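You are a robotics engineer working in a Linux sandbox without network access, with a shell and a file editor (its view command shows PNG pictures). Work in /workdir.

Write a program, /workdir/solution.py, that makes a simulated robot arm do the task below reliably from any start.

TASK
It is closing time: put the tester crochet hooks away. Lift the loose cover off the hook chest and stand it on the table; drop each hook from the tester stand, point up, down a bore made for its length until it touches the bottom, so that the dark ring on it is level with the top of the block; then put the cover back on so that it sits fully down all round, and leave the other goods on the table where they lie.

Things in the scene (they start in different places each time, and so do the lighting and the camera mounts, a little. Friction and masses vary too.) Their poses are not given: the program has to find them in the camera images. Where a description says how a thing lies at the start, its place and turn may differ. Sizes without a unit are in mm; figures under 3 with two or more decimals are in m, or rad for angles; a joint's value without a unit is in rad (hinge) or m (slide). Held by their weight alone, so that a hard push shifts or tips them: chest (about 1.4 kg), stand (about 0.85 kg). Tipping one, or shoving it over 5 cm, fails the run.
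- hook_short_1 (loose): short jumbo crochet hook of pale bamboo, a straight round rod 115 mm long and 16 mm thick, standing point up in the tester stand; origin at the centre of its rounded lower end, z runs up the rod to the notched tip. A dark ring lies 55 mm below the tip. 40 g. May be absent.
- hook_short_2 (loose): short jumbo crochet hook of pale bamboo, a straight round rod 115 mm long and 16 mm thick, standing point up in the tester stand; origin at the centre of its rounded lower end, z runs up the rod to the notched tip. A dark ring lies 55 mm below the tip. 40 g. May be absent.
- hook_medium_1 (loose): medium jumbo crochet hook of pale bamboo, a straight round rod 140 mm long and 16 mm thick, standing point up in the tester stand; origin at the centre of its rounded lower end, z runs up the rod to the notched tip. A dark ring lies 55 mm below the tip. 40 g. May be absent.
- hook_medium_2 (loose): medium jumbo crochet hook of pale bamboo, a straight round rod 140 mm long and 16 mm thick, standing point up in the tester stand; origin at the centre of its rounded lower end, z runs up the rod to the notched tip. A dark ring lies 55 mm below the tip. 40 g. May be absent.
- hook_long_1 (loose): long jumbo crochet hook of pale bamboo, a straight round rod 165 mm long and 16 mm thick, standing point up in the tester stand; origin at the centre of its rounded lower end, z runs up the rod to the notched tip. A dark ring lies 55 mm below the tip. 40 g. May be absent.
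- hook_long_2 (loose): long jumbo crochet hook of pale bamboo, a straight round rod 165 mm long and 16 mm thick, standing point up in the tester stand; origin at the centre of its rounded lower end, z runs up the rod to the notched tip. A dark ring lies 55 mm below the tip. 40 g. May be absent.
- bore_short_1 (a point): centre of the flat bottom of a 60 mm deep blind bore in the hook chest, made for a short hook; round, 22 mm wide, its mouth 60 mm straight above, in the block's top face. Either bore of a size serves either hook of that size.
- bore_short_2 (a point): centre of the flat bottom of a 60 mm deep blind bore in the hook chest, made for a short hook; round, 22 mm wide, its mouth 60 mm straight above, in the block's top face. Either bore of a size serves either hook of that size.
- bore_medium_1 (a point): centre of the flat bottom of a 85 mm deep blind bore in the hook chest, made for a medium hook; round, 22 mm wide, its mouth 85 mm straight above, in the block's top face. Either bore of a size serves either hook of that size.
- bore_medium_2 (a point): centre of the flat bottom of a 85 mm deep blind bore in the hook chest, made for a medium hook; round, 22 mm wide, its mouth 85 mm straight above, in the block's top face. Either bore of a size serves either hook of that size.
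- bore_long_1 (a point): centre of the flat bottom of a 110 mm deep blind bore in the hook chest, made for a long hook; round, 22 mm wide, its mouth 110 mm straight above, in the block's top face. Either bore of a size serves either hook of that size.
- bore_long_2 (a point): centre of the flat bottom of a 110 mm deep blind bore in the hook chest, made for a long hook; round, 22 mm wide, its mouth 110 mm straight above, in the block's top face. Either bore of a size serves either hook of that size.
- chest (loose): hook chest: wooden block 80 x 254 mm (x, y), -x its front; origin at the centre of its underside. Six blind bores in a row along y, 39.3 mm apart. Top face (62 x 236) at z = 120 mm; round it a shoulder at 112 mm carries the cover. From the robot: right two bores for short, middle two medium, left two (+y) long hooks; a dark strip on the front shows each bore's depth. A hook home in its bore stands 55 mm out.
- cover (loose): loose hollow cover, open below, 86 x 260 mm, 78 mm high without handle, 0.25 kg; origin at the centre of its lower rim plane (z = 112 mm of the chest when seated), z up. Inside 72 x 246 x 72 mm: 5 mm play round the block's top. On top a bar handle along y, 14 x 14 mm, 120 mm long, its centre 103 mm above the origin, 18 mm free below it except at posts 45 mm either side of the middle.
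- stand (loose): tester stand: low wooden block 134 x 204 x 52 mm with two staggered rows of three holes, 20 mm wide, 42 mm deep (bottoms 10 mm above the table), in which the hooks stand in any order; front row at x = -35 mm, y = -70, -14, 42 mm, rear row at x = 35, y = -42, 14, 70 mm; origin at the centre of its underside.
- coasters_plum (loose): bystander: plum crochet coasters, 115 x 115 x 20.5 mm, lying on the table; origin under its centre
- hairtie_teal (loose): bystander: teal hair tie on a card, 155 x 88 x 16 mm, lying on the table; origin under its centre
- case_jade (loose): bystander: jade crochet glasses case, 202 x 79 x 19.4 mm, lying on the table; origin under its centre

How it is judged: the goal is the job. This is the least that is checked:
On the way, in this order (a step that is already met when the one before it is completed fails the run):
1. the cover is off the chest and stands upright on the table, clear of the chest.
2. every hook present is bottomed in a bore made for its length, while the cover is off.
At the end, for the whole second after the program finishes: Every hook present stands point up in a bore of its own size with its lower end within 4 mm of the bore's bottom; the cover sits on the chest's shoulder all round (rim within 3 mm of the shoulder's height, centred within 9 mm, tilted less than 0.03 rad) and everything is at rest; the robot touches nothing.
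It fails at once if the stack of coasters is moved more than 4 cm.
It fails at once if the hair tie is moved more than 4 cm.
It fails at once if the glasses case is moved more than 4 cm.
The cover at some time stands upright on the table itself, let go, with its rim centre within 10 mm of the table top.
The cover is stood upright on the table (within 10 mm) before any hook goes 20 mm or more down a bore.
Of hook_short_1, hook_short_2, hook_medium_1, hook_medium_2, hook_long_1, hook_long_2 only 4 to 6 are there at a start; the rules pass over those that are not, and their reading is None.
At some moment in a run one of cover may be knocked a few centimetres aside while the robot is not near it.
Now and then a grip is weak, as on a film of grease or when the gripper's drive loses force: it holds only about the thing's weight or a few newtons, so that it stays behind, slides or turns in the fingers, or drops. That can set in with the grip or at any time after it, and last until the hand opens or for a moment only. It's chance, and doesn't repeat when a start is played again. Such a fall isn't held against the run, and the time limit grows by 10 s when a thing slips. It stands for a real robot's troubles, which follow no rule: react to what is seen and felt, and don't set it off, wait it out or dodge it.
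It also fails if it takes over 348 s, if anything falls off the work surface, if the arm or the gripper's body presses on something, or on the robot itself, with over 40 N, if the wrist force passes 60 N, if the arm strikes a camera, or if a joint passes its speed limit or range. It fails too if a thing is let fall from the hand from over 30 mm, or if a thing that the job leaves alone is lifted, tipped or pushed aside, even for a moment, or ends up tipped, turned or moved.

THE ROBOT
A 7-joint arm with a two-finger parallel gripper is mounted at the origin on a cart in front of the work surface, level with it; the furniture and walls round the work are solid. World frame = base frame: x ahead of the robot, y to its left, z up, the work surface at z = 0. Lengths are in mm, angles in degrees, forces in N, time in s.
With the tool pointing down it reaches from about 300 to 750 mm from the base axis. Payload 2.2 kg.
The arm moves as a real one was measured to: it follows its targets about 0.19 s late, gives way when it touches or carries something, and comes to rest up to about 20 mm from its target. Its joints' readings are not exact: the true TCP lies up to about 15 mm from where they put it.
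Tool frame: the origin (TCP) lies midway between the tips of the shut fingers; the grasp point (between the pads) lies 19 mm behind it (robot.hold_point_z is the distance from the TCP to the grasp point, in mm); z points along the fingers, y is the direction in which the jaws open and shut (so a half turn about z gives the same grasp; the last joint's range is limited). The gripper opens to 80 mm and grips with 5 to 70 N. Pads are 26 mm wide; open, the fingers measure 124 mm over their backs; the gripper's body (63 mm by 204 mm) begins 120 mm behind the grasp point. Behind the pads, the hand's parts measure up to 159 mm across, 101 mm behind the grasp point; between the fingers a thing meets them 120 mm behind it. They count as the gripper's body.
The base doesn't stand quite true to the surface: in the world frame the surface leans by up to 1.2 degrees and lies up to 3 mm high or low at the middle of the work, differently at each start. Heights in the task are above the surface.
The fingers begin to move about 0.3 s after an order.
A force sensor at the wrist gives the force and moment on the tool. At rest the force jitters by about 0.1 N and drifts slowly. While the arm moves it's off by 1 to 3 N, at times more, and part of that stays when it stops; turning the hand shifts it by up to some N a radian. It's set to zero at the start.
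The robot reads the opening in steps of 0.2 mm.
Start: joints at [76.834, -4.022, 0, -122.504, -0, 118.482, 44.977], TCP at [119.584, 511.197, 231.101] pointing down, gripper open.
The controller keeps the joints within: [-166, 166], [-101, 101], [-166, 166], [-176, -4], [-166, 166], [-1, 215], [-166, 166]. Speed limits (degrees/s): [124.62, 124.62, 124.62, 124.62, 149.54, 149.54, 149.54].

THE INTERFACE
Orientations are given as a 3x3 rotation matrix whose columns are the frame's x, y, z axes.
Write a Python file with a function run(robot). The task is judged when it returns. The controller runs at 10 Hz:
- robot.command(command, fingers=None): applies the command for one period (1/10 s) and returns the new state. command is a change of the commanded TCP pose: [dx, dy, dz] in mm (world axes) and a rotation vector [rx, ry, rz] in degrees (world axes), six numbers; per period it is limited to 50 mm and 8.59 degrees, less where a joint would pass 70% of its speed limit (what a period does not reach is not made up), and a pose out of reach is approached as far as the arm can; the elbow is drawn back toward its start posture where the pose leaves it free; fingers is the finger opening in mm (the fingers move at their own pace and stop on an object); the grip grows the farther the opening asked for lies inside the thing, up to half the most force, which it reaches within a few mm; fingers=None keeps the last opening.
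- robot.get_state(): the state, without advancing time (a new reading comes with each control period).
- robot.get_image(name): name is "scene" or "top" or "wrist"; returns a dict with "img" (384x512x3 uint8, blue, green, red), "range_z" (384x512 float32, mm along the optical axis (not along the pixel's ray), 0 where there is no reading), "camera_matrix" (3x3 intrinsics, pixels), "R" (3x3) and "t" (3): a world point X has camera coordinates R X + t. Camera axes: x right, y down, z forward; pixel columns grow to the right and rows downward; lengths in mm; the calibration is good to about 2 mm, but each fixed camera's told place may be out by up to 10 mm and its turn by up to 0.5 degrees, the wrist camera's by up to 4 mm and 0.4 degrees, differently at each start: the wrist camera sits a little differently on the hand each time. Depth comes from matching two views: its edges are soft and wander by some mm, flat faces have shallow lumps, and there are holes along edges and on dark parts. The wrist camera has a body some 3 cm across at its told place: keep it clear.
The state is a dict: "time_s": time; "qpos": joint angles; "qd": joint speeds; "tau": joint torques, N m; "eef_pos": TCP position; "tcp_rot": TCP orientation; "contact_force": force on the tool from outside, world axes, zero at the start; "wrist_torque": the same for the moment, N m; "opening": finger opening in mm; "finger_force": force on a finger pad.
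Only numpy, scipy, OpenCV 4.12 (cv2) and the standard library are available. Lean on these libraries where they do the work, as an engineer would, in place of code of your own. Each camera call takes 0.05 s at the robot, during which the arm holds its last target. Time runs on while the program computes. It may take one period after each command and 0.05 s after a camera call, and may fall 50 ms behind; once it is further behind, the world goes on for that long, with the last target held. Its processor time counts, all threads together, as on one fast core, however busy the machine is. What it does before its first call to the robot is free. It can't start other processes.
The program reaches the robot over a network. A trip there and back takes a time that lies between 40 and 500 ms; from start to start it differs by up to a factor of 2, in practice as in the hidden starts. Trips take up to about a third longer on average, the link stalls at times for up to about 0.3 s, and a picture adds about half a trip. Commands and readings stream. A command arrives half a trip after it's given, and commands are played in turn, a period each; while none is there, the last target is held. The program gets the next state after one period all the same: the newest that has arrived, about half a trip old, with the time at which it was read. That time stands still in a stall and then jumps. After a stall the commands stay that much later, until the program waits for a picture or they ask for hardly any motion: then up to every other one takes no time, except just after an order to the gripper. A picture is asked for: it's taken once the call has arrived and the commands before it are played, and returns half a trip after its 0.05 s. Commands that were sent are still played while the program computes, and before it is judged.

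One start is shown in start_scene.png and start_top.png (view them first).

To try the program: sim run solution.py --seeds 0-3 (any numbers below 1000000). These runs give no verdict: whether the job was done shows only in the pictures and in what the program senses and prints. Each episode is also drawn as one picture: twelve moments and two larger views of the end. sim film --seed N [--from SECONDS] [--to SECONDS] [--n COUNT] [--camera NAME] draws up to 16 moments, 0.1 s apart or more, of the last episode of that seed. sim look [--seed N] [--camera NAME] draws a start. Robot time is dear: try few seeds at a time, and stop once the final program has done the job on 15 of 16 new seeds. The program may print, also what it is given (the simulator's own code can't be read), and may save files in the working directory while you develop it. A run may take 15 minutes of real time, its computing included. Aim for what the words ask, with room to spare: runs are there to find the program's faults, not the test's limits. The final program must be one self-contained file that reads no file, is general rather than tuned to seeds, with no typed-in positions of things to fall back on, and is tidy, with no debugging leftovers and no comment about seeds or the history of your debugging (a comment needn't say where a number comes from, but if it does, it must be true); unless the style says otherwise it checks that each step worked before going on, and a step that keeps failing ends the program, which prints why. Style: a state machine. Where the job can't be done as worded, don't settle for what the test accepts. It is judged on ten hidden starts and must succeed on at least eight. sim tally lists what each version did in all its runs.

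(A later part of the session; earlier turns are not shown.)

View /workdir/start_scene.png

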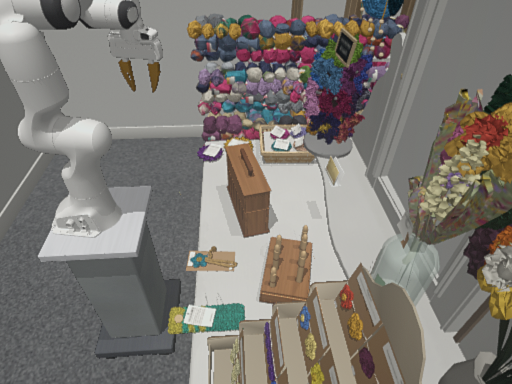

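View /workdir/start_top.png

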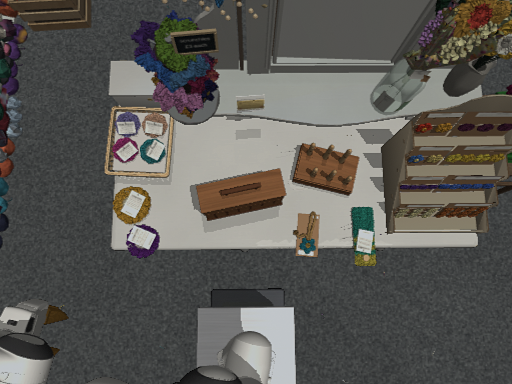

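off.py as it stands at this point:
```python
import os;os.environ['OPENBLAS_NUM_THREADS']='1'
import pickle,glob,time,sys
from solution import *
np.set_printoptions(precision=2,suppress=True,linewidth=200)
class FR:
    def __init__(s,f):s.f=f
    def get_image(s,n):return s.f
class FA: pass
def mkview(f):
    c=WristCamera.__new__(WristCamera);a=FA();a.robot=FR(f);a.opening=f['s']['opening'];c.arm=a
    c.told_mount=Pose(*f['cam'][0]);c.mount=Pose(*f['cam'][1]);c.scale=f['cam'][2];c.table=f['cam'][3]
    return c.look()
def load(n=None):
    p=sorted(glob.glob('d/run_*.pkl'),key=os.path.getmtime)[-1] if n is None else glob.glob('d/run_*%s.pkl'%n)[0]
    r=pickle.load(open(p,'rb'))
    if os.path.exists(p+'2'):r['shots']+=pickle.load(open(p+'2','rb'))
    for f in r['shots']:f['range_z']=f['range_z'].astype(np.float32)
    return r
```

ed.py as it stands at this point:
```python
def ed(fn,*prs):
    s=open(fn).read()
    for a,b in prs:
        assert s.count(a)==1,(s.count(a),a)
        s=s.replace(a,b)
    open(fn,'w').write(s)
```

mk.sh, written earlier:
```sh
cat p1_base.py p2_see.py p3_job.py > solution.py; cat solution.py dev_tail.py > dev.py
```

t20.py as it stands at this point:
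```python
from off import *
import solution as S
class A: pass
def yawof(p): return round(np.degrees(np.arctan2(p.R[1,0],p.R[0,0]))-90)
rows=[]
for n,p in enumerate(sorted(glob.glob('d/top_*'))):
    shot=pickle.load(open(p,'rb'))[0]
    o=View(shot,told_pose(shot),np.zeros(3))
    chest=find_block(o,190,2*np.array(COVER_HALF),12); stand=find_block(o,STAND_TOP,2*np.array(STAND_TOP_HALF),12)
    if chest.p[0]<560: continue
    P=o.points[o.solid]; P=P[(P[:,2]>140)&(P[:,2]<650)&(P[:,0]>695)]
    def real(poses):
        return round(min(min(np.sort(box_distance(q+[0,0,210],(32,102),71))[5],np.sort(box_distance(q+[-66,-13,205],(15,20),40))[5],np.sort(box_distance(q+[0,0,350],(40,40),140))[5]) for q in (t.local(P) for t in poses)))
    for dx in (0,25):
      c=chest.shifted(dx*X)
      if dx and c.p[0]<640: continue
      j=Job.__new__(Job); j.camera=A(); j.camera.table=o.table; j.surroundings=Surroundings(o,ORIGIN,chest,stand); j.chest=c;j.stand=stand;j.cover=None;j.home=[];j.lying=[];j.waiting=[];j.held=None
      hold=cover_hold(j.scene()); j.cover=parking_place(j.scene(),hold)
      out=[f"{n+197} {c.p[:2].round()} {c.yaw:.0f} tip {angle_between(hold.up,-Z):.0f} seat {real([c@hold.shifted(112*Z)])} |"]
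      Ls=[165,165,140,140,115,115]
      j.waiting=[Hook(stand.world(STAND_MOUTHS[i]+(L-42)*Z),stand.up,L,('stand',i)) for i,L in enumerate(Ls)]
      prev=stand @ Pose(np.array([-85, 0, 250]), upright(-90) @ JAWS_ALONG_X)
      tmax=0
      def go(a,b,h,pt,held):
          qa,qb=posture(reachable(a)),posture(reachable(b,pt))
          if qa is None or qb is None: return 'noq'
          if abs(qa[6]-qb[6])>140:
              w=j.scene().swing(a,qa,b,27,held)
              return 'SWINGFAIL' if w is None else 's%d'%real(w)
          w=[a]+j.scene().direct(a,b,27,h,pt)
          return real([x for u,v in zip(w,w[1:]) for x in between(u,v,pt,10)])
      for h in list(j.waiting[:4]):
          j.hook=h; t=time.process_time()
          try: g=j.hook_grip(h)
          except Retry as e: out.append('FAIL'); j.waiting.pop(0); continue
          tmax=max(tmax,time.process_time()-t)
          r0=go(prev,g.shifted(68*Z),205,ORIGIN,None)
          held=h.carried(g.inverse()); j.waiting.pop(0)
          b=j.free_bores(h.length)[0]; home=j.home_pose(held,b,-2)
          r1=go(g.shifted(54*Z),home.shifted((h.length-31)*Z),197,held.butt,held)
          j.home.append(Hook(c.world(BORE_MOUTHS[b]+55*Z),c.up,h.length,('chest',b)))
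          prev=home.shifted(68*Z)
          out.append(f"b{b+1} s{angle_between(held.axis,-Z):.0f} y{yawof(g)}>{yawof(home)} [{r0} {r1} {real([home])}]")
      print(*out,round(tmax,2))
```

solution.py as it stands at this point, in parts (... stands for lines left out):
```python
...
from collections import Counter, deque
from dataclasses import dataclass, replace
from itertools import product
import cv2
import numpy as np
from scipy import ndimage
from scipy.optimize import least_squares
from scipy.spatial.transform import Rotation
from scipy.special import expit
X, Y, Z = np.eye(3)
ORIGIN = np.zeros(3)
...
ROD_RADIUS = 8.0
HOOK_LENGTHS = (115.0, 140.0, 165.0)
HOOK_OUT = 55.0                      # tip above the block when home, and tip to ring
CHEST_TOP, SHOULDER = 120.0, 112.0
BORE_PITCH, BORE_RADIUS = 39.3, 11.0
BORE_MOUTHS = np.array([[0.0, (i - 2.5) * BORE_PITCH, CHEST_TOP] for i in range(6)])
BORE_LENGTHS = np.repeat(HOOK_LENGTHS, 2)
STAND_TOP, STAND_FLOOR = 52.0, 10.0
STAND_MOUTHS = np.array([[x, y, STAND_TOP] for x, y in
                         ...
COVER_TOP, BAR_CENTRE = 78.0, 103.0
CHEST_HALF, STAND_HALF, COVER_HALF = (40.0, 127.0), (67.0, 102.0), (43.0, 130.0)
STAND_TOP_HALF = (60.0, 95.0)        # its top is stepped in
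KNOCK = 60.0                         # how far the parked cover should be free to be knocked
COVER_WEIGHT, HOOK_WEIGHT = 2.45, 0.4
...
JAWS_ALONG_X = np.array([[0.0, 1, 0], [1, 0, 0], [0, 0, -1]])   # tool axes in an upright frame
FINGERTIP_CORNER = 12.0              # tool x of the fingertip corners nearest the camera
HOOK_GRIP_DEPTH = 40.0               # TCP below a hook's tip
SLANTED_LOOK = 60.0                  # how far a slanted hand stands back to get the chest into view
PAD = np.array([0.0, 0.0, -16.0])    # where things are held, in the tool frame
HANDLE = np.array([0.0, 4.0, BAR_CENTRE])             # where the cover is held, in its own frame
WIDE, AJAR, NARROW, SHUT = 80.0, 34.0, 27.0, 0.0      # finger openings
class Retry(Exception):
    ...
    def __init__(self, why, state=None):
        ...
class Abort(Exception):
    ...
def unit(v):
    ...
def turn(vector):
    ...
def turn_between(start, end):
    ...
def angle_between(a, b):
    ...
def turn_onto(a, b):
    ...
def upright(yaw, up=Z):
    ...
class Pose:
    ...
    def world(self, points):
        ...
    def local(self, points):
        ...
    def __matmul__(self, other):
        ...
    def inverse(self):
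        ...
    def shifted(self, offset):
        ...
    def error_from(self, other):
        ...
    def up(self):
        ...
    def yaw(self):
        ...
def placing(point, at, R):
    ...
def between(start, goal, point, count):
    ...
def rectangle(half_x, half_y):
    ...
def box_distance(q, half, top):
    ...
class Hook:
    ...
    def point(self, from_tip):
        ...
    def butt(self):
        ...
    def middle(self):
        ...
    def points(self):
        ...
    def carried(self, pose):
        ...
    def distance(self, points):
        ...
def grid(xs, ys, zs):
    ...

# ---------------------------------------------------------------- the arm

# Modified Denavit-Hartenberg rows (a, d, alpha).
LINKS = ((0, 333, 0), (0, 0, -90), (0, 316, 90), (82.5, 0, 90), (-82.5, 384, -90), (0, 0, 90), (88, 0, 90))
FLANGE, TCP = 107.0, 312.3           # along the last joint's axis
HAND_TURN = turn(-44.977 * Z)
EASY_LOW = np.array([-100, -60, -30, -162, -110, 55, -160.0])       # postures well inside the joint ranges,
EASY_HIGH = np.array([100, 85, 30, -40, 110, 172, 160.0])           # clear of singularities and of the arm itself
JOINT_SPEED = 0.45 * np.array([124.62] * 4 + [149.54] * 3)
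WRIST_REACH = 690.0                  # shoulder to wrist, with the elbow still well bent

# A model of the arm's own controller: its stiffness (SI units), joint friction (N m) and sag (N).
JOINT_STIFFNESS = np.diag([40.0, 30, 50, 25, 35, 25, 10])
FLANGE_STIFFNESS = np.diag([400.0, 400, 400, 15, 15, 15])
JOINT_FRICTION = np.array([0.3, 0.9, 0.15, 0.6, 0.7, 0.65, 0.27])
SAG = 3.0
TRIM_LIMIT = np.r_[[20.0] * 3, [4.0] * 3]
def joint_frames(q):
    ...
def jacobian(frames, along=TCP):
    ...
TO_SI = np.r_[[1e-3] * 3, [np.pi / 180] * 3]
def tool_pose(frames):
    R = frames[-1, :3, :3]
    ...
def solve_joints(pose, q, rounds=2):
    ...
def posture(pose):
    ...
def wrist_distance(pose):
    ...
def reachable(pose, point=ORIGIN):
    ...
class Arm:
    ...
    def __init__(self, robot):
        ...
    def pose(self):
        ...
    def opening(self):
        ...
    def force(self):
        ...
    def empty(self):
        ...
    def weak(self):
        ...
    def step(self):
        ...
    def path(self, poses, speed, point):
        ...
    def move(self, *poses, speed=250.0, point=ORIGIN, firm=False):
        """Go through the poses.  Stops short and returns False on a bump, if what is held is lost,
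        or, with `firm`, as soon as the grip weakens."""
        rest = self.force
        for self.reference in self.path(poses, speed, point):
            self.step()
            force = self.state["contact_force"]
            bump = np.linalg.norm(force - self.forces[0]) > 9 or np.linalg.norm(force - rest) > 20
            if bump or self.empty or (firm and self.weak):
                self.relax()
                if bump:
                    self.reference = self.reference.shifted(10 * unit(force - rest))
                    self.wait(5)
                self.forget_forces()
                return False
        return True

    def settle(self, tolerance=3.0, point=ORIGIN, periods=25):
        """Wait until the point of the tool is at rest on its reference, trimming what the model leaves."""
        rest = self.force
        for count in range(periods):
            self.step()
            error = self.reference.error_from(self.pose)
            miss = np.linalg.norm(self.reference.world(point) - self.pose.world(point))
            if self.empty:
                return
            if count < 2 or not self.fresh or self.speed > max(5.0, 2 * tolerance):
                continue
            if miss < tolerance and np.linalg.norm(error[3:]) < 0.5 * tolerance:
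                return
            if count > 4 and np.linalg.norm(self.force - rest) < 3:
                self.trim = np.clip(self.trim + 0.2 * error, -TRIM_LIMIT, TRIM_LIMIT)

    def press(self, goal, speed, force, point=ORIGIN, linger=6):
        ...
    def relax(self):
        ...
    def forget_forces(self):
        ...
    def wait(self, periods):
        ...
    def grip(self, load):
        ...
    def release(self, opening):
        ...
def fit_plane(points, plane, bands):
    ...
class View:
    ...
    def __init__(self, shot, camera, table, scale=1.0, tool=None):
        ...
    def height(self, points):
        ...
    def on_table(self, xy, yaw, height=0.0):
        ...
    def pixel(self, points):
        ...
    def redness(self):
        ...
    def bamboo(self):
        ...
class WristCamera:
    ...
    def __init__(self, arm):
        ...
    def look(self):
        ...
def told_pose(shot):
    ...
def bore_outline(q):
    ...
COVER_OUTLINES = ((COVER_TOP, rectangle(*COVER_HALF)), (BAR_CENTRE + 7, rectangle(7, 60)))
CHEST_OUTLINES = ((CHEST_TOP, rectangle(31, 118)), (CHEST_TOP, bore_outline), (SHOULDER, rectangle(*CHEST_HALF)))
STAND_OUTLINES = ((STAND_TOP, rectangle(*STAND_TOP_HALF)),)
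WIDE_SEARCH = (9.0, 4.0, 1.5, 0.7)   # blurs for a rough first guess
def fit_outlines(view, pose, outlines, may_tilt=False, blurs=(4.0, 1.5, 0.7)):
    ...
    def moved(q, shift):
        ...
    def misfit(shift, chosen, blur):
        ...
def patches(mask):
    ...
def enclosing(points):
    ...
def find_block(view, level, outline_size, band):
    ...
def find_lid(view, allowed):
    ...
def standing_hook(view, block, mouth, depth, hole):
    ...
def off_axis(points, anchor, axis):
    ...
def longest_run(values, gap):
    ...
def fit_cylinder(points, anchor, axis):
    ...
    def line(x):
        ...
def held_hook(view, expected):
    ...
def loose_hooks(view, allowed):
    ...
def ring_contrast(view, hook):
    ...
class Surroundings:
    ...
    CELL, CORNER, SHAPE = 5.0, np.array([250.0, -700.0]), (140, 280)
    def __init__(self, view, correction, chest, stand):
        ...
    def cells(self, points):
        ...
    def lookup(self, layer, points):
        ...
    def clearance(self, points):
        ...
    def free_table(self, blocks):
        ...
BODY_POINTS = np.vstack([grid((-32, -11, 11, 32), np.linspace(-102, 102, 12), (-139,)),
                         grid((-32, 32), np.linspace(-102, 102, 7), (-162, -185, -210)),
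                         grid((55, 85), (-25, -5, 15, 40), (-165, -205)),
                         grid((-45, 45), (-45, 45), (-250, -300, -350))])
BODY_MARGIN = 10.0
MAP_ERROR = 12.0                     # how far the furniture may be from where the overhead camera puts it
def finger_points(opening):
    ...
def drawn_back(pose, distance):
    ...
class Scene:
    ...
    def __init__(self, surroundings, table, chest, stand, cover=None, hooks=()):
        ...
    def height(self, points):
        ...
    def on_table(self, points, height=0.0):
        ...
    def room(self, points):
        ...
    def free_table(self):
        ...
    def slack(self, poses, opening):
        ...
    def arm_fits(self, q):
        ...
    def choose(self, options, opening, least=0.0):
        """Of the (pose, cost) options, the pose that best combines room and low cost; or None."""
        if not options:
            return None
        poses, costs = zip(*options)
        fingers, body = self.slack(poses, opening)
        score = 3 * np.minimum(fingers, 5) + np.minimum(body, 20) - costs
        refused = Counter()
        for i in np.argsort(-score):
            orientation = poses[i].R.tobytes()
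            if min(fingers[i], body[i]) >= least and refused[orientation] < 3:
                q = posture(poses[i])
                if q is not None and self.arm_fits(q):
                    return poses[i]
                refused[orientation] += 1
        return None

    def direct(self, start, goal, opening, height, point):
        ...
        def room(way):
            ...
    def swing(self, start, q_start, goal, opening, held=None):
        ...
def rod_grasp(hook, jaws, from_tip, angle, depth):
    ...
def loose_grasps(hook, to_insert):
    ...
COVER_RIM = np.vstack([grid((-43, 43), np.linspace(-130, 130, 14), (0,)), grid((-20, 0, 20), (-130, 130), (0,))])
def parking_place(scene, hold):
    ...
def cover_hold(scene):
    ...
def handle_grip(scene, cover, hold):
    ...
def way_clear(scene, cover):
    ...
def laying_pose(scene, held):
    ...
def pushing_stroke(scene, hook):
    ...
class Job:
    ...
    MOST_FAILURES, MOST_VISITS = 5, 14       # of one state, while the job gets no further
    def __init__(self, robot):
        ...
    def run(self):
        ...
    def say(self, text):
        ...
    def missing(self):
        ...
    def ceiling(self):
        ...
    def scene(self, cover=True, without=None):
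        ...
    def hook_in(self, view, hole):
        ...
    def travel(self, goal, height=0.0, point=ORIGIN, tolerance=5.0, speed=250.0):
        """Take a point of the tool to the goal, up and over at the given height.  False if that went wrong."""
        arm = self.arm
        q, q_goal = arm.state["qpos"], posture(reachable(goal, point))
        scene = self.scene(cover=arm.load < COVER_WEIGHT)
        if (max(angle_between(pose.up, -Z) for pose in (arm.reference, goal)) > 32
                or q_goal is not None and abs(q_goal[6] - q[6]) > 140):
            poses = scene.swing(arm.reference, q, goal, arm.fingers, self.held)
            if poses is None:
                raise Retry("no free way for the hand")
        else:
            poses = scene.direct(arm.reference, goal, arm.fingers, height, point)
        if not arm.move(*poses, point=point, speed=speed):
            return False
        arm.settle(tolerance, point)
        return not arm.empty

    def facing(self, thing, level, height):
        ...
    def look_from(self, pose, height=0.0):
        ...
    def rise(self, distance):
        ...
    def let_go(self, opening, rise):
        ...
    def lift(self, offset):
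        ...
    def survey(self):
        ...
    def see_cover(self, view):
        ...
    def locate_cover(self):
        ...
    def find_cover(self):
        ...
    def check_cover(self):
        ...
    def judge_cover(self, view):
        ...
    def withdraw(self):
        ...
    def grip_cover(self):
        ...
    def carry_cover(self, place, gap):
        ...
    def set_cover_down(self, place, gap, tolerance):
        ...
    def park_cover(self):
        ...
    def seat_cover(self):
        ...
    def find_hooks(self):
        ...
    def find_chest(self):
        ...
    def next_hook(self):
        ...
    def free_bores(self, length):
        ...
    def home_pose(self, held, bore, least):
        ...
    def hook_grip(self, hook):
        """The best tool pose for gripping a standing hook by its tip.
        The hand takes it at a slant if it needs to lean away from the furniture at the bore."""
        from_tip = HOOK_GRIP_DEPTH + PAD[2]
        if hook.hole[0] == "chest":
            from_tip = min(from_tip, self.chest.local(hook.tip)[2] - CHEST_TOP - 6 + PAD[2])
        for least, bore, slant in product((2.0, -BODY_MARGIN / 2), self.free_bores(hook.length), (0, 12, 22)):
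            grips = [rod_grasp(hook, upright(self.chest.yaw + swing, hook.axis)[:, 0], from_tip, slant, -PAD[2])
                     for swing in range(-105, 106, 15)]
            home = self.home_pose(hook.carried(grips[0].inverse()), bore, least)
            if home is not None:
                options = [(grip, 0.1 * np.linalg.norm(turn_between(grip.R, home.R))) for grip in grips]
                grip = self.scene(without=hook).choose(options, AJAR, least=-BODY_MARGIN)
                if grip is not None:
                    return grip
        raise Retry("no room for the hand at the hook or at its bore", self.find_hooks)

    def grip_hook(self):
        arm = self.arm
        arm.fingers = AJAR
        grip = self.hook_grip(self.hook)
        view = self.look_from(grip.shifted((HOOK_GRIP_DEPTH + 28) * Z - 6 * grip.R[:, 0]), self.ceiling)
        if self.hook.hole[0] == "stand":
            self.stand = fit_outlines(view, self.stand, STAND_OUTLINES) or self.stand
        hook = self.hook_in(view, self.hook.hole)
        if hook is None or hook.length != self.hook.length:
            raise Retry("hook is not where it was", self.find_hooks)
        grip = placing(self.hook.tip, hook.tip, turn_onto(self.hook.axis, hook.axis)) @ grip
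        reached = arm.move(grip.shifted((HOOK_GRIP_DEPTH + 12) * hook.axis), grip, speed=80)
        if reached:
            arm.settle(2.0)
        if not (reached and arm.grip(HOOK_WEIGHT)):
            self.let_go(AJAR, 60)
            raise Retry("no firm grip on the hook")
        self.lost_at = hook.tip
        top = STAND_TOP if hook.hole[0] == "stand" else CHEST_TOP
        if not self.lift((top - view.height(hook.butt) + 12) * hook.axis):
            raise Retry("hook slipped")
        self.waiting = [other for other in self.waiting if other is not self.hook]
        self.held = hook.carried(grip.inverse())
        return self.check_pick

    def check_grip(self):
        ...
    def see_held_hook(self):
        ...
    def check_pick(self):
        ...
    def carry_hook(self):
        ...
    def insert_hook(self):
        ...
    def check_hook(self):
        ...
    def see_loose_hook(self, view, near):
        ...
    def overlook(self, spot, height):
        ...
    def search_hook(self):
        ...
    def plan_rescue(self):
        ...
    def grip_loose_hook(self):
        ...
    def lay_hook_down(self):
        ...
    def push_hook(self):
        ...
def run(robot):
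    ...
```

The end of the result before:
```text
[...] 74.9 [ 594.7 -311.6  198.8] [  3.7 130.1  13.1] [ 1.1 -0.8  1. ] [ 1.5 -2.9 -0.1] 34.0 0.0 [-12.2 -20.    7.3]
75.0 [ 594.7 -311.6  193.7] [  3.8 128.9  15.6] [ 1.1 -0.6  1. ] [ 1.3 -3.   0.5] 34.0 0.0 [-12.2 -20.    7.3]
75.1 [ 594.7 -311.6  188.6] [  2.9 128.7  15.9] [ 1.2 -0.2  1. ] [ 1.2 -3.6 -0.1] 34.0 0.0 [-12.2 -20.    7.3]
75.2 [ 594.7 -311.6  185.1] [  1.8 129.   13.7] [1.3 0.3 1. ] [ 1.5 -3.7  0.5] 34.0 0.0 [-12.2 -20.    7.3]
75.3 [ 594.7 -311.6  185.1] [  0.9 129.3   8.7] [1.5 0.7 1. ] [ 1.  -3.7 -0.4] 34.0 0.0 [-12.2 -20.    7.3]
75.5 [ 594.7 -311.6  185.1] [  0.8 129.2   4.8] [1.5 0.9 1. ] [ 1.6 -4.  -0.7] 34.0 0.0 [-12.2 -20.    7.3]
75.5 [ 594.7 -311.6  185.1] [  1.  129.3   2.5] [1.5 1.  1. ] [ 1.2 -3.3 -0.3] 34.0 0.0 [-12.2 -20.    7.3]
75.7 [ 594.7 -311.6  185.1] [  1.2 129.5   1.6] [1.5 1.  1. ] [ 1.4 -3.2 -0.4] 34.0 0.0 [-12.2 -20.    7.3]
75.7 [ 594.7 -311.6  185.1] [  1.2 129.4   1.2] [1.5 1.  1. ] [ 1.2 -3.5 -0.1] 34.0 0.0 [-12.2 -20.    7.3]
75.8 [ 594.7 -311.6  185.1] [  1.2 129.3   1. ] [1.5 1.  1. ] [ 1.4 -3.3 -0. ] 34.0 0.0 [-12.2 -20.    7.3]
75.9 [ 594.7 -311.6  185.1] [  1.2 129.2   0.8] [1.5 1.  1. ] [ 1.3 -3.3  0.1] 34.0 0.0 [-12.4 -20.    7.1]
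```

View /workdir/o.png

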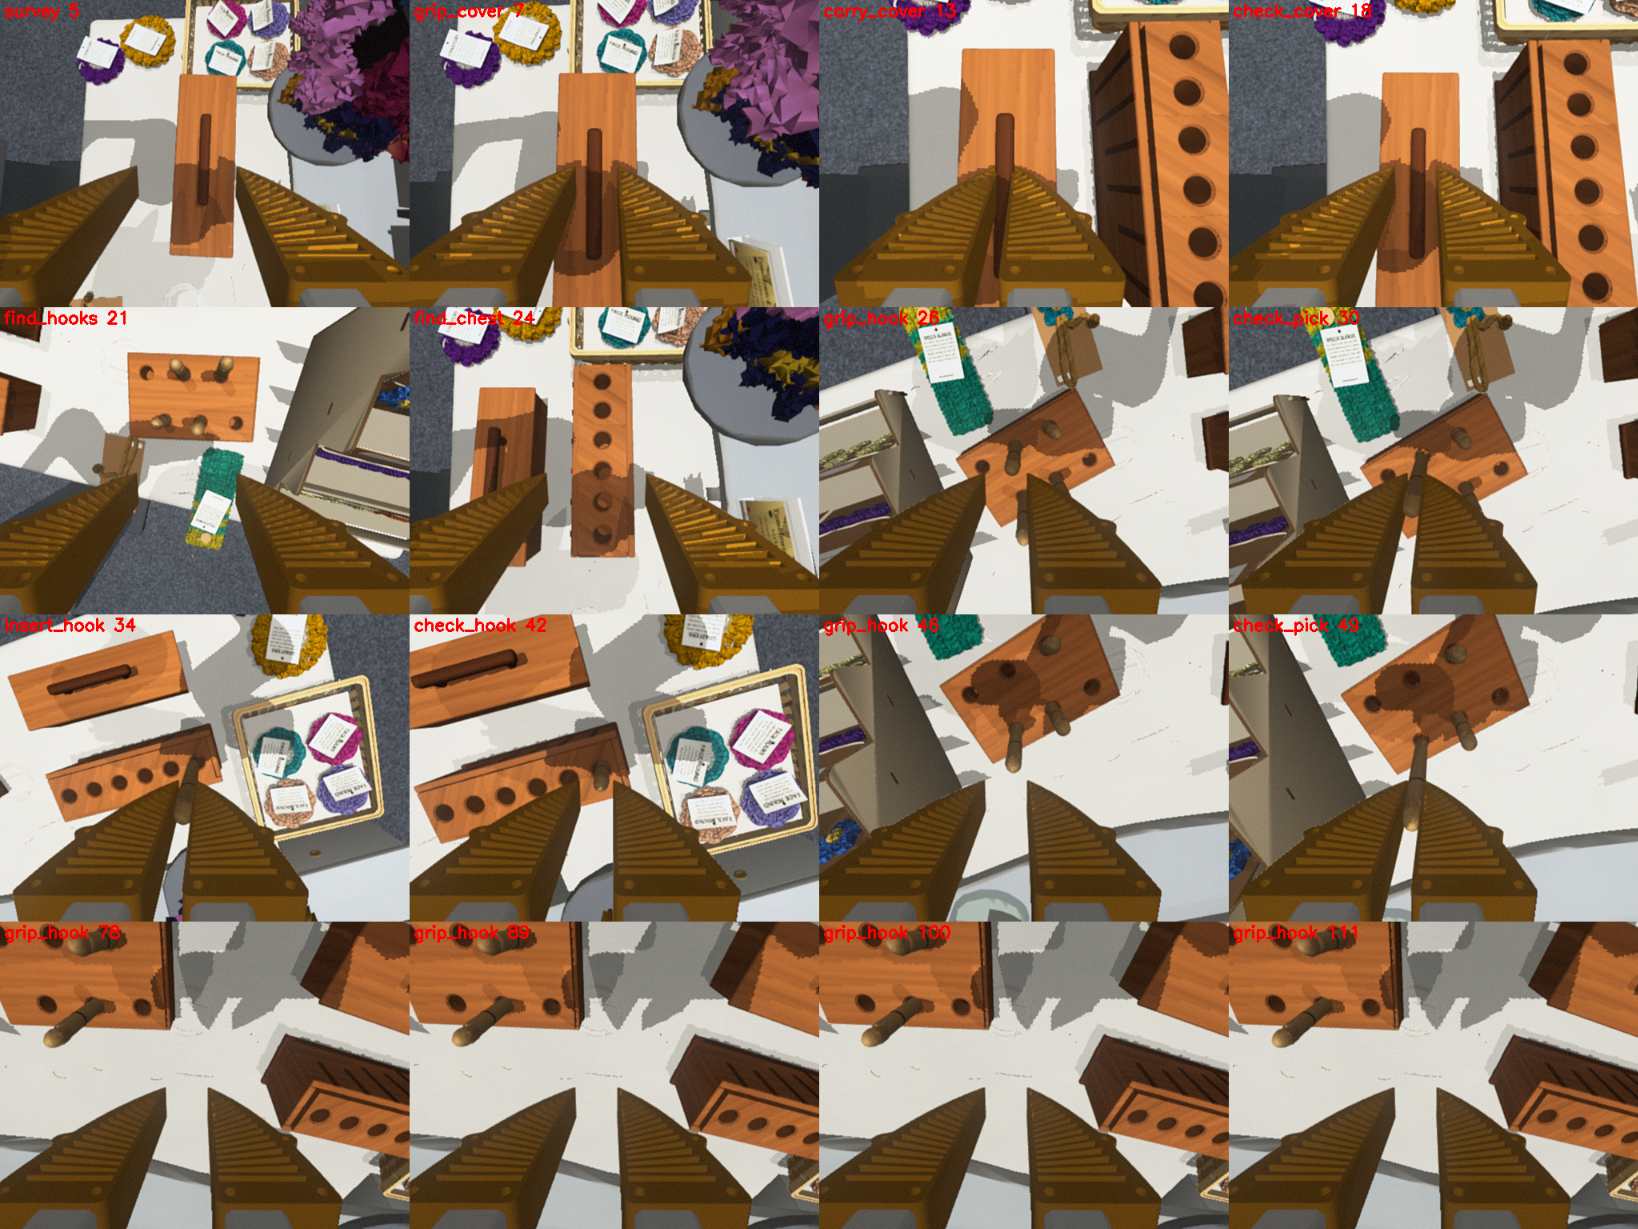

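```bash
cd /workdir && cat > t22.py <<'E'
from off import *
r=load(sys.argv[3])
for p,R,s,tr,fg in r['log']:
    if float(sys.argv[1])<=s['time_s']<=float(sys.argv[2]):
        q=posture(Pose(p,R))
        print('%.1f'%s['time_s'],s['qpos'].round(0),s['qd'].round(0),None if q is None else q.round(0))
E
python3 t22.py 61.5 66 23527951; python3 - <<'E'
from off import *
for p in sorted(glob.glob('d/run_2[13]*.pkl')):
    r=pickle.load(open(p,'rb')); Q=np.array([s['qpos'] for _,_,s,_,_ in r['log']]); V=np.array([s['qd'] for _,_,s,_,_ in r['log']])
    print(p,Q.min(0).round(),Q.max(0).round(),np.abs(V).max(0).round())
E
```

```text
61.5 [   7.    8.    4. -115.    3.  137. -152.] [ 1. -2. -1.  0.  0. -2. -0.] [  11.    9.    0. -115.    4.  137. -152.]
61.6 [   8.    8.    4. -115.    3.  137. -152.] [ 1. -0. -1.  0.  0. -1.  0.] [  11.    9.    0. -115.    4.  137. -152.]
62.1 [   8.    9.    4. -115.    3.  137. -152.] [-0.  0. -0. -0.  0.  0. -0.] [  11.    9.    0. -115.    4.  137. -153.]
62.2 [   8.    9.    4. -115.    3.  137. -152.] [-0. -0. -0.  0.  0.  0. -0.] [  10.    8.    0. -115.    4.  137. -153.]
62.3 [   8.    9.    4. -115.    3.  137. -152.] [ 0. -0. -2. -0.  2.  0. -2.] [   9.    7.    0. -117.    4.  138. -154.]
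62.4 [   8.    9.    3. -115.    3.  137. -152.] [ 0. -2. -5. -3.  6.  2. -7.] [   7.    6.    0. -118.    5.  139. -156.]
62.5 [   8.    8.    3. -115.    4.  138. -153.] [ -3.  -5.  -7.  -7.   6.   4. -11.] [   5.    5.    0. -119.    6.  139. -158.]
62.6 [   7.    7.    2. -116.    5.  138. -155.] [ -8.  -8.  -8. -11.   8.   5. -15.] [   3.    4.    0. -121.    7.  140. -160.]
62.7 [   6.    7.    1. -117.    6.  139. -157.] [-12. -10.  -9. -13.  10.   6. -21.] None
62.8 [   5.    6.    0. -119.    7.  139. -159.] [-15. -10. -10. -14.  11.   6. -24.] None
62.9 [   3.    5.   -1. -120.    8.  140. -161.] [-26.  -9.   2. -13.   9.   6. -23.] None
63.0 [  -1.    4.    1. -121.    8.  140. -163.] [-60.  -7.  42.  -9.   3.   4. -14.] None
63.1 [  -9.    3.    7. -122.    8.  141. -164.] [-79.  -3.  70.  -5.   0.   2.  -5.] None
63.2 [ -17.    3.   15. -122.    8.  141. -164.] [-84.  -0.  80.  -3.  -0.   2.  -2.] None
63.3 [ -25.    3.   23. -123.    8.  141. -165.] [-85.  -0.  82.  -3.   0.   2.  -1.] None
63.4 [ -32.    3.   30. -123.    8.  141. -165.] [-86.  -0.  82.  -3.  -0.   2.  -2.] None
63.5 [ -42.    3.   39. -123.    8.  141. -165.] [-87.   0.  81.  -4.  -0.   1.  -3.] None
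63.6 [ -51.    3.   47. -124.    8.  142. -165.] [-84.  -0.  76.  -5.  -5.   1.  -2.] None
63.7 [ -59.    3.   55. -124.    7.  142. -165.] [-84.   2.  75.  -4. -10.   2.  -0.] None
63.8 [ -68.    4.   62. -125.    6.  142. -165.] [-86.   6.  72.  -5. -17.   3.   0.] None
63.9 [ -76.    5.   68. -125.    4.  142. -165.] [-83.  11.  63.  -4. -24.   5.   0.] None
64.0 [ -83.    6.   74. -125.    1.  143. -165.] [-57.  17.  33.  -0. -26.   4.   0.] None
64.1 [ -87.    8.   75. -125.   -1.  143. -165.] [-36.  20.  11.  -0. -25.   6.  -0.] None
64.2 [ -90.   10.   76. -125.   -3.  144. -165.] [-14.  22.  -3.   0. -20.   8.  -0.] None
64.3 [ -91.   12.   75. -125.   -5.  145. -165.] [ -0.  25. -10.   2. -18.   6.  -0.] None
64.4 [ -91.   14.   74. -125.   -7.  145. -165.] [  1.  21.  -8.   3. -15.   4.  -0.] None
64.5 [ -90.   16.   73. -125.   -8.  146. -165.] [  6.  14. -11.   2. -12.   5.  -0.] None
64.6 [ -89.   17.   72. -125.   -9.  146. -165.] [ 7.  8. -8.  0. -6.  4.  0.] None
64.7 [ -89.   18.   72. -125.   -9.  147. -165.] [ 5.  4. -3. -0. -2.  2. -0.] None
64.8 [ -89.   18.   71. -125.   -9.  147. -165.] [ 2. -0. -1.  0.  0.  1.  0.] None
64.9 [ -88.   18.   71. -125.   -9.  147. -165.] [ 1.  0. -0. -0. -0.  0.  0.] None
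65.0 [ -88.   18.   71. -125.   -9.  147. -165.] [ 0. -0.  0.  0.  0.  0.  0.] None
65.1 [ -88.   18.   71. -125.   -9.  147. -165.] [-0. -0. -0. -0. -0.  0.  0.] None
65.2 [ -88.   18.   71. -125.   -9.  147. -165.] [ 0.  0. -1.  0. -1.  1. -0.] None
65.3 [ -89.   18.   71. -125.  -10.  147. -165.] [-7. -0. -0. -0. -3.  4.  0.] None
65.4 [ -90.   18.   71. -125.  -10.  148. -165.] [-13.  -0.   4.  -2.   0.   8.  -0.] None
65.5 [ -91.   18.   72. -125.  -10.  148. -165.] [-17.   0.  12.  -6.  -0.   9.   1.] None
65.6 [ -92.   18.   73. -126.  -10.  149. -165.] [-8. -0.  7. -4.  0.  0.  1.] None
65.7 [ -93.   18.   74. -126.  -10.  149. -165.] [-2. -0.  3. -1.  0. -0.  1.] None
65.8 [ -93.   18.   74. -126.  -10.  149. -165.] [-0. -0.  1. -0. -0. -0.  1.] None
65.9 [ -93.   18.   74. -126.  -10.  149. -165.] [ 0. -0.  1. -0.  0. -0.  1.] None
66.0 [ -93.   18.   74. -126.  -10.  149. -165.] [-0.  0.  0. -0. -0. -0.  0.] None
d/run_21358427.pkl [ -32.  -38.  -29. -142.   -8.  101.  -77.] [ 77.  25.  18. -89.   4. 133.  51.] [20. 45. 20. 45. 16. 32. 64.]
d/run_21384600.pkl [ -33.  -22.  -29. -148.  -87.   99. -140.] [ 77.  28.  12. -83.   8. 157. 158.] [27. 41. 17. 50. 32. 37. 68.]
d/run_21397760.pkl [ -34.  -24.  -29. -152.  -99.   97.  -82.] [ 77.  33.  14. -84.   4. 165. 136.] [43. 42. 17. 43. 59. 37. 66.]
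d/run_21576301.pkl [ -29.  -28.  -28. -146.   -7.   98. -131.] [ 77.  26.  16. -89.  24. 154. 150.] [21. 42. 16. 43. 18. 36. 63.]
d/run_23244622.pkl [ -32.  -21.  -29. -148.   -7.   96. -149.] [ 77.  33.  14. -67.   7. 148.  45.] [26. 40. 15. 48. 17. 33. 68.]
d/run_23339413.pkl [ -29.  -24.  -33. -138.   -7.   97. -157.] [ 77.  29.  14. -83.  18. 148.  45.] [30. 40. 15. 47. 24. 34. 68.]
d/run_23345376.pkl [ -26.  -22.  -28. -141.   -7.  101. -161.] [ 77.  36.  13. -80.   4. 142.  45.] [23. 36. 14. 41. 18. 32. 67.]
d/run_23527951.pkl [-111.  -27.  -40. -141.  -19.   98. -165.] [ 77.  23.  92. -85.  32. 161.  45.] [87. 40. 82. 42. 33. 32. 61.]
d/run_23543108.pkl [ -32.  -27.  -40. -143.   -3.  101. -152.] [ 77.  36.  14. -71.  33. 142.  45.] [29. 39. 20. 45. 34. 29. 62.]
```

```bash
cd /workdir && python3 - <<'E'
from ed import ed
ed('p1_base.py',
("55, -160.0])","55, -163.0])"),("172, 160.0])","172, 163.0])"),
("""JOINT_SPEED =""","""WRIST_TURN = 154.0                   # the last joint's limit in a working pose, so that poses near it can be had too
JOINT_SPEED ="""),
("""        rest = self.force
        for count in range(periods):
""","""        rest, still = self.force, 0
        for count in range(periods):
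"""),
("""            if count > 4 and np.linalg.norm(self.force - rest) < 3:
                self.trim = np.clip(self.trim + 0.2 * error, -TRIM_LIMIT, TRIM_LIMIT)
""","""            still += 1
            if count < 5 or np.linalg.norm(self.force - rest) > 3:
                continue
            if np.all(np.abs(error) < TRIM_LIMIT):
                self.trim = np.clip(self.trim + 0.2 * error, -TRIM_LIMIT, TRIM_LIMIT)
            elif still > 5:
                # The controller has cut commands short, so its target lacks as much as the arm does.
                self.commanded = Pose(self.commanded.p - error[:3], turn(-error[3:]) @ self.commanded.R)
                goal, self.reference, still = self.reference, self.pose, 0
                if not self.move(goal, speed=100, point=point):
                    return

    def can_follow(self, poses, point):
        \"\"\"The last joint stays in its range on the way through the poses.\"\"\"
        q = self.state["qpos"]
        limit = max(EASY_HIGH[6], abs(q[6]) + 1)
        for start, goal in zip([self.reference] + poses, poses):
            for pose in between(start, goal, point, int(np.linalg.norm(goal.error_from(start)) / 40) + 1):
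                q = solve_joints(pose, q)
                if abs(q[6]) > limit:
                    return False
        return True
"""))
ed('p25_plan.py',("if q is not None and self.arm_fits(q):","if q is not None and abs(q[6]) < WRIST_TURN and self.arm_fits(q):"))
s=open('p3_job.py').read()
a=s.index("        arm = self.arm\n        q, q_goal"); b=s.index("        if not arm.move(*poses")
s=s[:a]+'''        arm = self.arm
        scene = self.scene(cover=arm.load < COVER_WEIGHT)
        poses = scene.direct(arm.reference, goal, arm.fingers, height, point)
        if max(angle_between(pose.up, -Z) for pose in (arm.reference, goal)) > 32 or not arm.can_follow(poses, point):
            poses = scene.swing(arm.reference, arm.state["qpos"], goal, arm.fingers, self.held)
            if poses is None:
                raise Retry("no free way for the hand")
'''+s[b:]
open('p3_job.py','w').write(s)
ed('p3_job.py',("""                options = [(grip, 0.1 * np.linalg.norm(turn_between(grip.R, way[1].R))) for grip in grips]
""".replace("way[1]","home"),"""                wrist, postures = posture(home)[6], map(posture, grips)
                options = [(grip, 0.1 * abs(q[6] - wrist)) for grip, q in zip(grips, postures) if q is not None]
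"""),("range(-105, 106, 15)","range(-135, 91, 15)"))
ed('t20.py',("""          if abs(qa[6]-qb[6])>140:
""","""          arm=Arm.__new__(Arm); arm.state={'qpos':qa}; arm.reference=a
          if not arm.can_follow(j.scene().direct(a,b,27,h,pt),pt):
"""),("    if chest.p[0]<560: continue\n",""),("j.waiting[:4]","j.waiting"),("j.waiting=[Hook(stand.world(STAND_MOUTHS[i]+(L-42)*Z),stand.up,L,('stand',i)) for i,L in enumerate(Ls)]","j.waiting=[Hook(stand.world(STAND_MOUTHS[i]+(L-42)*Z),stand.up,L,('stand',i)) for i,L in zip(np.random.permutation(6),Ls)]"),
("prev=stand @ Pose(np.array([-85, 0, 250]), upright(-90) @ JAWS_ALONG_X)","j.hold=hold;prev=j.facing(c,120,225)"),
("      print(*out","      out.append(go(prev,stand @ Pose(np.array([-85, 0, 250]), upright(-90) @ JAWS_ALONG_X),205,ORIGIN,None))\n      print(*out"),
("y{yawof(g)}>{yawof(home)} [{r0} {r1} {real([home])}]","y{yawof(g)}>{yawof(home)} [{r0} {r1} {j.scene().slack([g],34)[1][0]:.0f}]"))
E
sh mk.sh; awk 'length>120' solution.py; python3 t20.py
```

```text
197 [644.  37.] -4 tip 10 seat 59 | b6 s12 y56>86 [79 60 97] b5 s12 y71>86 [57 66 76] b4 s12 y71>86 [57 56 91] b3 s0 y-64>-34 [49 57 91] b2 s0 y-19>-4 [58 88 86] b1 s0 y-19>-4 [86 118 95] 120 0.12
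197 [669.  37.] -4 tip 20 seat 72 | b6 s12 y56>86 [113 44 81] b5 s12 y71>-259 [33 57 132] b4 s12 y71>-259 [45 55 90] b3 s0 y-139>-19 [s53 40 64] b2 s0 y-34>-4 [44 72 69] b1 s0 y-19>-4 [75 102 86] 111 0.12
198 [634.   4.] 2 tip 0 seat 63 | b6 s0 y62>-253 [65 59 102] b5 s12 y62>-268 [53 80 45] b4 s0 y-28>2 [65 39 51] b3 s0 y-13>2 [52 67 79] b2 s0 y-28>2 [52 52 20] b1 s0 y-13>2 [100 100 51] 140 0.12
198 [659.   4.] 2 tip 20 seat 94 | b6 s12 y62>-268 [121 57 95] b5 s12 y77>-268 [52 57 120] b4 s12 y-133>-208 [s48 98 55] b3 s0 y-13>-13 [s79 56 21] b2 s0 y-28>2 [52 52 20] b1 s0 y-28>2 [96 105 50] 126 0.12
199 [600.  21.] -12 tip 0 seat 56 | b6 s0 y63>-267 [66 61 89] b5 s12 y64>79 [49 80 54] b4 s0 y-42>-12 [51 51 97] b3 s0 y-27>-12 [49 83 76] b2 s0 y-27>-12 [73 87 43] b1 s0 y-27>-12 [104 130 58] 138 0.13
200 [516.  73.] 4 tip 0 seat 99 | b6 s0 y-26>4 [98 84 98] b5 s0 y4>4 [78 79 39] b4 s0 y-26>4 [92 99 80] b3 s0 y-26>4 [98 106 79] b2 s0 y-41>4 [82 82 48] b1 s0 y-26>4 [80 80 34] 143 0.07
201 [586.  70.] -8 tip 10 seat 50 | b6 s0 y22>67 [76 46 109] b5 s12 y52>82 [51 104 89] b4 s0 y-68>-23 [50 47 24] b3 s0 y-38>-8 [39 60 85] b2 s0 y-38>-8 [51 89 25] b1 s0 y-8>-8 [65 64 25] 118 0.12
202 [570.   1.] 2 tip 0 seat 91 | b6 s0 y-58>-28 [95 69 99] b5 s0 y-58>-13 [59 74 26] b4 s0 y-28>2 [65 81 41] b3 s0 y-13>2 [78 109 97] b2 s0 y-13>2 [112 140 79] b1 s0 y-13>2 [116 116 45] 177 0.06
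203 [601. -13.] -2 tip 0 seat 104 | b6 s0 y43>88 [108 71 95] b5 s0 y-17>-2 [51 57 28] b4 s0 y-2>-2 [59 88 26] b3 s0 y-17>-2 [93 117 88] b2 s0 y-17>-2 [93 92 57] b1 s0 y-17>-2 [153 166 101] 170 0.06
204 [482. 124.] -8 tip 0 seat 122 | b6 s0 y-38>-8 [89 89 21] b5 s0 y-83>-8 [105 121 20] b4 s0 y-53>-8 [111 120 89] b3 s0 y-53>-8 [120 126 55] b2 s0 y-38>-8 [125 124 65] b1 s0 y-38>-8 [141 148 65] 161 0.07
205 [596.  56.] -7 tip 10 seat 60 | b6 s0 y23>68 [89 70 54] b5 s12 y53>83 [63 105 77] b4 s0 y-52>-22 [62 57 53] b3 s0 y-37>-7 [50 69 40] b2 s0 y-37>-7 [62 98 60] b1 s0 y-37>-7 [99 110 45] 128 0.2
206 [513.  14.] -3 tip 0 seat 124 | b6 s0 y-48>-3 [130 86 89] b5 s0 y-33>-3 [80 98 113] b4 s0 y-18>-3 [93 116 72] b3 s0 y-18>-3 [108 103 63] b2 s0 y-33>-3 [100 100 54] b1 s0 y-18>-3 [134 134 39] 204 0.08
207 [529.  -9.] 3 tip 0 seat 116 | b6 s0 y-27>3 [111 85 71] b5 s0 y-27>3 [77 98 78] b4 s0 y-27>3 [81 81 32] b3 s0 y-27>3 [107 123 20] b2 s0 y-12>3 [135 135 58] b1 s0 y-12>3 [160 159 84] 201 0.06
208 [592.  91.] -6 tip 20 seat 52 | b6 s0 y24>54 [104 64 89] b5 s12 y-5>40 [53 57 90] b4 s0 y-66>-36 [51 51 58] b3 s0 y-51>-21 [43 62 86] b2 s0 y-21>-6 [57 73 67] b1 s0 y-21>-6 [70 101 40] 107 0.12
209 [469.  91.] -13 tip 0 seat 134 | b6 s0 y-58>-13 [85 82 44] b5 s0 y-58>-13 [103 121 52] b4 s0 y-43>-13 [98 130 74] b3 s0 y-43>-13 [127 148 85] b2 s0 y-43>-13 [146 148 65] b1 s0 y-28>-13 [120 119 49] 194 0.06
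210 [642.  20.] -1 tip 20 seat 75 | b6 s12 y44>74 [127 57 95] b5 s12 y74>89 [50 67 113] b4 s12 y74>89 [57 57 111] b3 s0 y-31>-1 [51 48 78] b2 s0 y-16>-1 [49 76 49] b1 s0 y-16>-1 [81 109 81] 114 0.12
210 [667.  20.] -1 tip 20 seat 66 | b6 s12 y74>-256 [110 47 89] b5 s12 y74>-256 [33 56 105] b4 s12 y74>-256 [43 54 88] b3 s0 y-136>-31 [s51 32 107] b2 s0 y-16>-1 [41 64 90] b1 s0 y-16>-1 [70 94 46] 105 0.25
211 [617.  20.] 4 tip 10 seat 66 | b6 s0 y49>-266 [93 65 89] b5 s12 y64>-266 [57 92 74] b4 s0 y-41>-11 [55 46 65] b3 s0 y19>4 [41 59 38] b2 s0 y4>4 [68 84 27] b1 s0 y-11>4 [84 84 39] 126 0.12
211 [642.  20.] 4 tip 20 seat 81 | b6 s12 y34>79 [125 59 70] b5 s12 y49>-266 [52 70 38] b4 s0 y-131>-251 [s58 s43 32] b3 s0 y-26>4 [46 42 45] b2 s0 y-11>4 [55 68 40] b1 s0 y-11>4 [83 101 76] 115 0.12
212 [606.  15.] -5 tip 0 seat 70 | b6 s0 y40>85 [76 66 89] b5 s0 y-50>-20 [45 44 114] b4 s0 y-35>-5 [39 55 31] b3 s0 y-35>-5 [56 87 69] b2 s0 y-20>-5 [90 119 54] b1 s0 y-20>-5 [67 67 34] 149 0.05
213 [617.  92.] -3 tip 20 seat 43 | b6 s0 y27>72 [87 57 91] b5 s12 y57>87 [50 79 103] b4 s12 y57>87 [68 74 52] b3 s12 y72>87 [76 74 111] b2 s0 y-3>-3 [71 49 23] b1 s0 y-33>-3 [58 84 37] 84 0.12
213 [642.  92.] -3 tip 20 seat 36 | b6 s12 y27>72 [74 60 103] b5 s12 y57>87 [55 60 83] b4 s12 y57>-258 [48 58 52] b3 s12 y72>-258 [60 68 111] b2 s0 y-138>-33 [s67 41 68] b1 s0 y-18>-3 [41 68 72] 70 0.12
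214 [541. -41.] 1 tip 0 seat 133 | b6 s0 y-29>1 [135 81 100] b5 s0 y-29>1 [73 102 25] b4 s0 y-29>1 [91 98 54] b3 s0 y-29>1 [120 140 69] b2 s0 y-14>1 [153 155 83] b1 s0 y-14>1 [58 58 22] 200 0.06
215 [575. -25.] -2 tip 0 seat 117 | b6 s0 y-47>-17 [106 67 61] b5 s0 y-32>-2 [56 79 111] b4 s0 y-32>-2 [58 58 18] b3 s0 y-17>-2 [104 139 72] b2 s0 y-17>-2 [71 71 19] b1 s0 y-17>-2 [119 119 68] 179 0.06
216 [530.  96.] 0 tip 0 seat 77 | b6 s0 y-45>0 [79 83 49] b5 s0 y-45>0 [73 83 97] b4 s0 y-30>0 [68 72 28] b3 s0 y-30>0 [75 85 63] b2 s0 y-30>0 [83 104 62] b1 s0 y0>0 [100 100 36] 127 0.05
217 [509.   4.] -13 tip 0 seat 157 | b6 s0 y-43>-13 [134 97 90] b5 s0 y-43>-13 [86 98 54] b4 s0 y-13>-13 [68 68 34] b3 s0 y-43>-13 [125 125 34] b2 s0 y2>-13 [95 95 37] b1 s0 y-28>-13 [159 159 88] 208 0.06
218 [632.  29.] 3 tip 10 seat 60 | b6 s12 y48>78 [85 73 112] b5 s12 y78>-267 [60 80 107] b4 s0 y-132>-252 [s70 s65 63] b3 s0 y-12>3 [51 48 87] b2 s0 y-27>3 [57 79 54] b1 s0 y-12>3 [86 108 113] 117 0.13
218 [657.  29.] 3 tip 20 seat 71 | b6 s12 y63>-267 [115 59 98] b5 s12 y63>-252 [48 68 110] b4 s12 y78>-252 [58 68 80] b3 s0 y-57>-27 [64 38 96] b2 s0 y-12>3 [48 65 99] b1 s0 y-27>3 [75 99 68] 109 0.14
219 [495.  85.] 12 tip 0 seat 114 | b6 s0 y-33>12 [113 115 93] b5 s0 y-33>12 [106 106 51] b4 s0 y-33>12 [115 115 28] b3 s0 y-18>12 [114 115 108] b2 s0 y-18>12 [115 121 44] b1 s0 y-18>12 [119 134 92] 132 0.06
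220 [529.  80.] 11 tip 0 seat 89 | b6 s0 y-34>11 [86 100 89] b5 s0 y-34>11 [90 93 70] b4 s0 y-19>11 [79 88 65] b3 s0 y-19>11 [62 62 26] b2 s0 y-19>11 [75 75 36] b1 s0 y-4>11 [96 117 37] 114 0.05
221 [623. -53.] 4 tip 0 seat 110 | b6 s0 y64>-266 [116 67 89] b5 s0 y-11>4 [59 59 34] b4 s0 y4>4 [74 89 35] b3 s0 y-26>4 [100 117 45] b2 s0 y-11>4 [131 151 90] b1 s0 y-11>4 [101 100 59] 159 0.06
221 [648. -53.] 4 tip 0 seat 98 | b6 s0 y64>-251 [102 65 20] b5 s0 y-41>-11 [49 55 50] b4 s0 y-26>4 [54 72 99] b3 s0 y4>4 [87 105 35] b2 s0 y-11>4 [121 133 61] b1 s0 y-11>4 [132 137 65] 136 0.06
222 [622.  40.] -6 tip 10 seat 62 | b6 s12 y24>69 [95 60 89] b5 s12 y69>84 [55 73 106] b4 s0 y-36>-6 [53 34 73] b3 s0 y-36>-6 [36 65 66] b2 s0 y-21>-6 [61 93 70] b1 s0 y-21>-6 [90 96 32] 123 0.12
222 [647.  40.] -6 tip 20 seat 71 | b6 s12 y69>-261 [129 57 98] b5 s12 y69>-261 [47 67 41] b4 s12 y69>-261 [57 68 80] b3 s0 y-66>-36 [55 49 68] b2 s0 y-21>-6 [48 79 32] b1 s0 y-21>-6 [77 112 70] 112 0.12
223 [556.   1.] -5 tip 0 seat 119 | b6 s0 y-35>-5 [123 60 72] b5 s0 y-50>-5 [50 84 26] b4 s0 y-35>-5 [73 76 42] b3 s0 y-20>-5 [61 61 26] b2 s0 y-20>-5 [57 57 27] b1 s0 y-20>-5 [130 130 57] 200 0.06
224 [522.  -3.] -10 tip 0 seat 133 | b6 s0 y-40>-10 [144 78 78] b5 s0 y-40>-10 [68 105 87] b4 s0 y-40>-10 [90 131 86] b3 s0 y-40>-10 [71 71 37] b2 s0 y-40>-10 [94 94 22] b1 s0 y-25>-10 [105 105 37] 209 0.06
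225 [508. 139.] -7 tip 0 seat 95 | b6 s0 y-37>-7 [87 66 89] b5 s0 y-37>-7 [51 77 95] b4 s0 y-52>-7 [78 96 64] b3 s0 y-67>-7 [78 98 65] b2 s0 y-37>-7 [98 112 58] b1 s0 y-37>-7 [111 135 52] 134 0.06
226 [645.   6.] 0 tip 0 seat 56 | b6 s12 y46>76 [67 50 85] b5 s12 y76>-269 [54 77 85] b4 s0 y-30>0 [55 41 26] b3 s0 y-15>0 [48 70 82] b2 s0 y-30>0 [57 58 21] b1 s0 y-15>0 [106 133 46] 139 0.13
226 [670.   6.] 0 tip 20 seat 91 | b6 s12 y76>-254 [136 62 99] b5 s12 y76>-254 [52 71 40] b4 s0 y-135>-195 [s59 40 44] b3 s0 y-15>0 [s56 52 82] b2 s0 y-15>0 [62 88 57] b1 s0 y-15>0 [94 112 46] 130 0.12
227 [574. -16.] -3 tip 0 seat 96 | b6 s0 y42>72 [101 59 90] b5 s0 y-48>-18 [45 73 102] b4 s0 y-33>-3 [65 77 35] b3 s0 y-18>-3 [81 116 99] b2 s0 y-18>-3 [114 114 37] b1 s0 y-18>-3 [137 137 78] 177 0.11
228 [541.  53.] -7 tip 0 seat 80 | b6 s0 y-52>-7 [84 61 90] b5 s0 y-37>-7 [48 64 108] b4 s0 y-37>-7 [55 74 73] b3 s0 y-22>-7 [72 103 74] b2 s0 y-67>-7 [76 75 38] b1 s0 y-37>-7 [88 88 49] 162 0.06
229 [564. 114.] -5 tip 20 seat 57 | b6 s0 y-5>40 [103 53 95] b5 s0 y10>40 [61 57 92] b4 s0 y-80>-35 [54 61 91] b3 s0 y-35>-20 [54 69 20] b2 s0 y-35>-5 [60 75 48] b1 s0 y-5>-5 [72 107 39] 104 0.06
230 [520.  23.] 13 tip 0 seat 115 | b6 s0 y-32>13 [63 64 22] b5 s0 y-17>13 [97 99 65] b4 s0 y-2>13 [99 110 72] b3 s0 y-2>13 [110 125 77] b2 s0 y-2>13 [123 137 58] b1 s0 y-2>13 [108 108 67] 167 0.06
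231 [456.  76.] 7 tip 0 seat 169 | b6 s0 y-23>7 [149 134 89] b5 s0 y-23>7 [123 142 108] b4 s0 y-23>7 [152 169 89] b3 s0 y-23>7 [159 171 107] b2 s0 y-8>7 [134 132 53] b1 s0 y-23>7 [117 117 62] 189 0.06
232 [593. -21.] -14 tip 0 seat 93 | b6 s0 y76>-254 [108 75 100] b5 s0 y-29>-14 [58 64 29] b4 s0 y-29>-14 [51 92 69] b3 s0 y-29>-14 [82 96 60] b2 s0 y-14>-14 [117 127 26] b1 s0 y-29>-14 [145 145 60] 181 0.06
233 [532.  89.] 9 tip 0 seat 83 | b6 s0 y-36>9 [82 93 90] b5 s0 y-21>9 [88 90 114] b4 s0 y-6>9 [74 83 82] b3 s0 y-21>9 [71 84 69] b2 s0 y-21>9 [83 90 46] b1 s0 y-6>9 [87 104 48] 101 0.06
234 [483.  50.] -5 tip 0 seat 136 | b6 s0 y-50>-5 [139 111 89] b5 s0 y-35>-5 [84 84 44] b4 s0 y-35>-5 [60 60 22] b3 s0 y-35>-5 [128 135 78] b2 s0 y-35>-5 [114 114 24] b1 s0 y-65>-5 [112 112 38] 206 0.06
235 [625.  89.] -10 tip 20 seat 56 | b6 s12 y20>65 [95 74 102] b5 s12 y50>80 [53 64 52] b4 s12 y65>80 [64 77 106] b3 s0 y-10>-10 [59 37 26] b2 s0 y-40>-10 [35 66 37] b1 s0 y-40>-10 [67 97 90] 95 0.12
235 [650.  89.] -10 tip 20 seat 42 | b6 s12 y50>80 [78 44 99] b5 s12 y65>-265 [54 63 83] b4 s12 y65>-265 [55 63 113] b3 s12 y65>-265 [65 73 25] b2 s0 y-70>-40 [60 52 36] b1 s0 y-10>-10 [50 69 26] 79 0.13
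236 [505.  14.] 7 tip 0 seat 131 | b6 s0 y-38>7 [130 121 86] b5 s0 y-23>7 [108 121 95] b4 s0 y7>7 [89 89 36] b3 s0 y-23>7 [85 85 48] b2 s0 y-23>7 [107 107 48] b1 s0 y7>7 [56 56 21] 181 0.06
237 [591.  55.] 2 tip 10 seat 47 | b6 s0 y32>77 [74 64 90] b5 s12 y17>47 [54 43 128] b4 s0 y-43>-13 [43 41 39] b3 s0 y-28>2 [36 52 31] b2 s0 y-13>2 [48 79 44] b1 s0 y-13>2 [86 108 42] 115 0.12
238 [590.  49.] 6 tip 10 seat 53 | b6 s0 y21>66 [83 66 89] b5 s0 y-69>66 [68 46 56] b4 s0 y-54>-24 [48 64 88] b3 s0 y-24>6 [52 63 34] b2 s0 y6>6 [56 88 40] b1 s0 y-9>6 [91 116 62] 126 0.06
239 [437. 111.] -2 tip 0 seat 173 | b6 s0 y-62>-2 [167 157 90] b5 s0 y-47>-2 [128 149 114] b4 s0 y-32>-2 [152 169 90] b3 s0 y-47>-2 [162 174 114] b2 s0 y-17>-2 [144 142 72] b1 s0 y-32>-2 [129 129 64] 198 0.06
```

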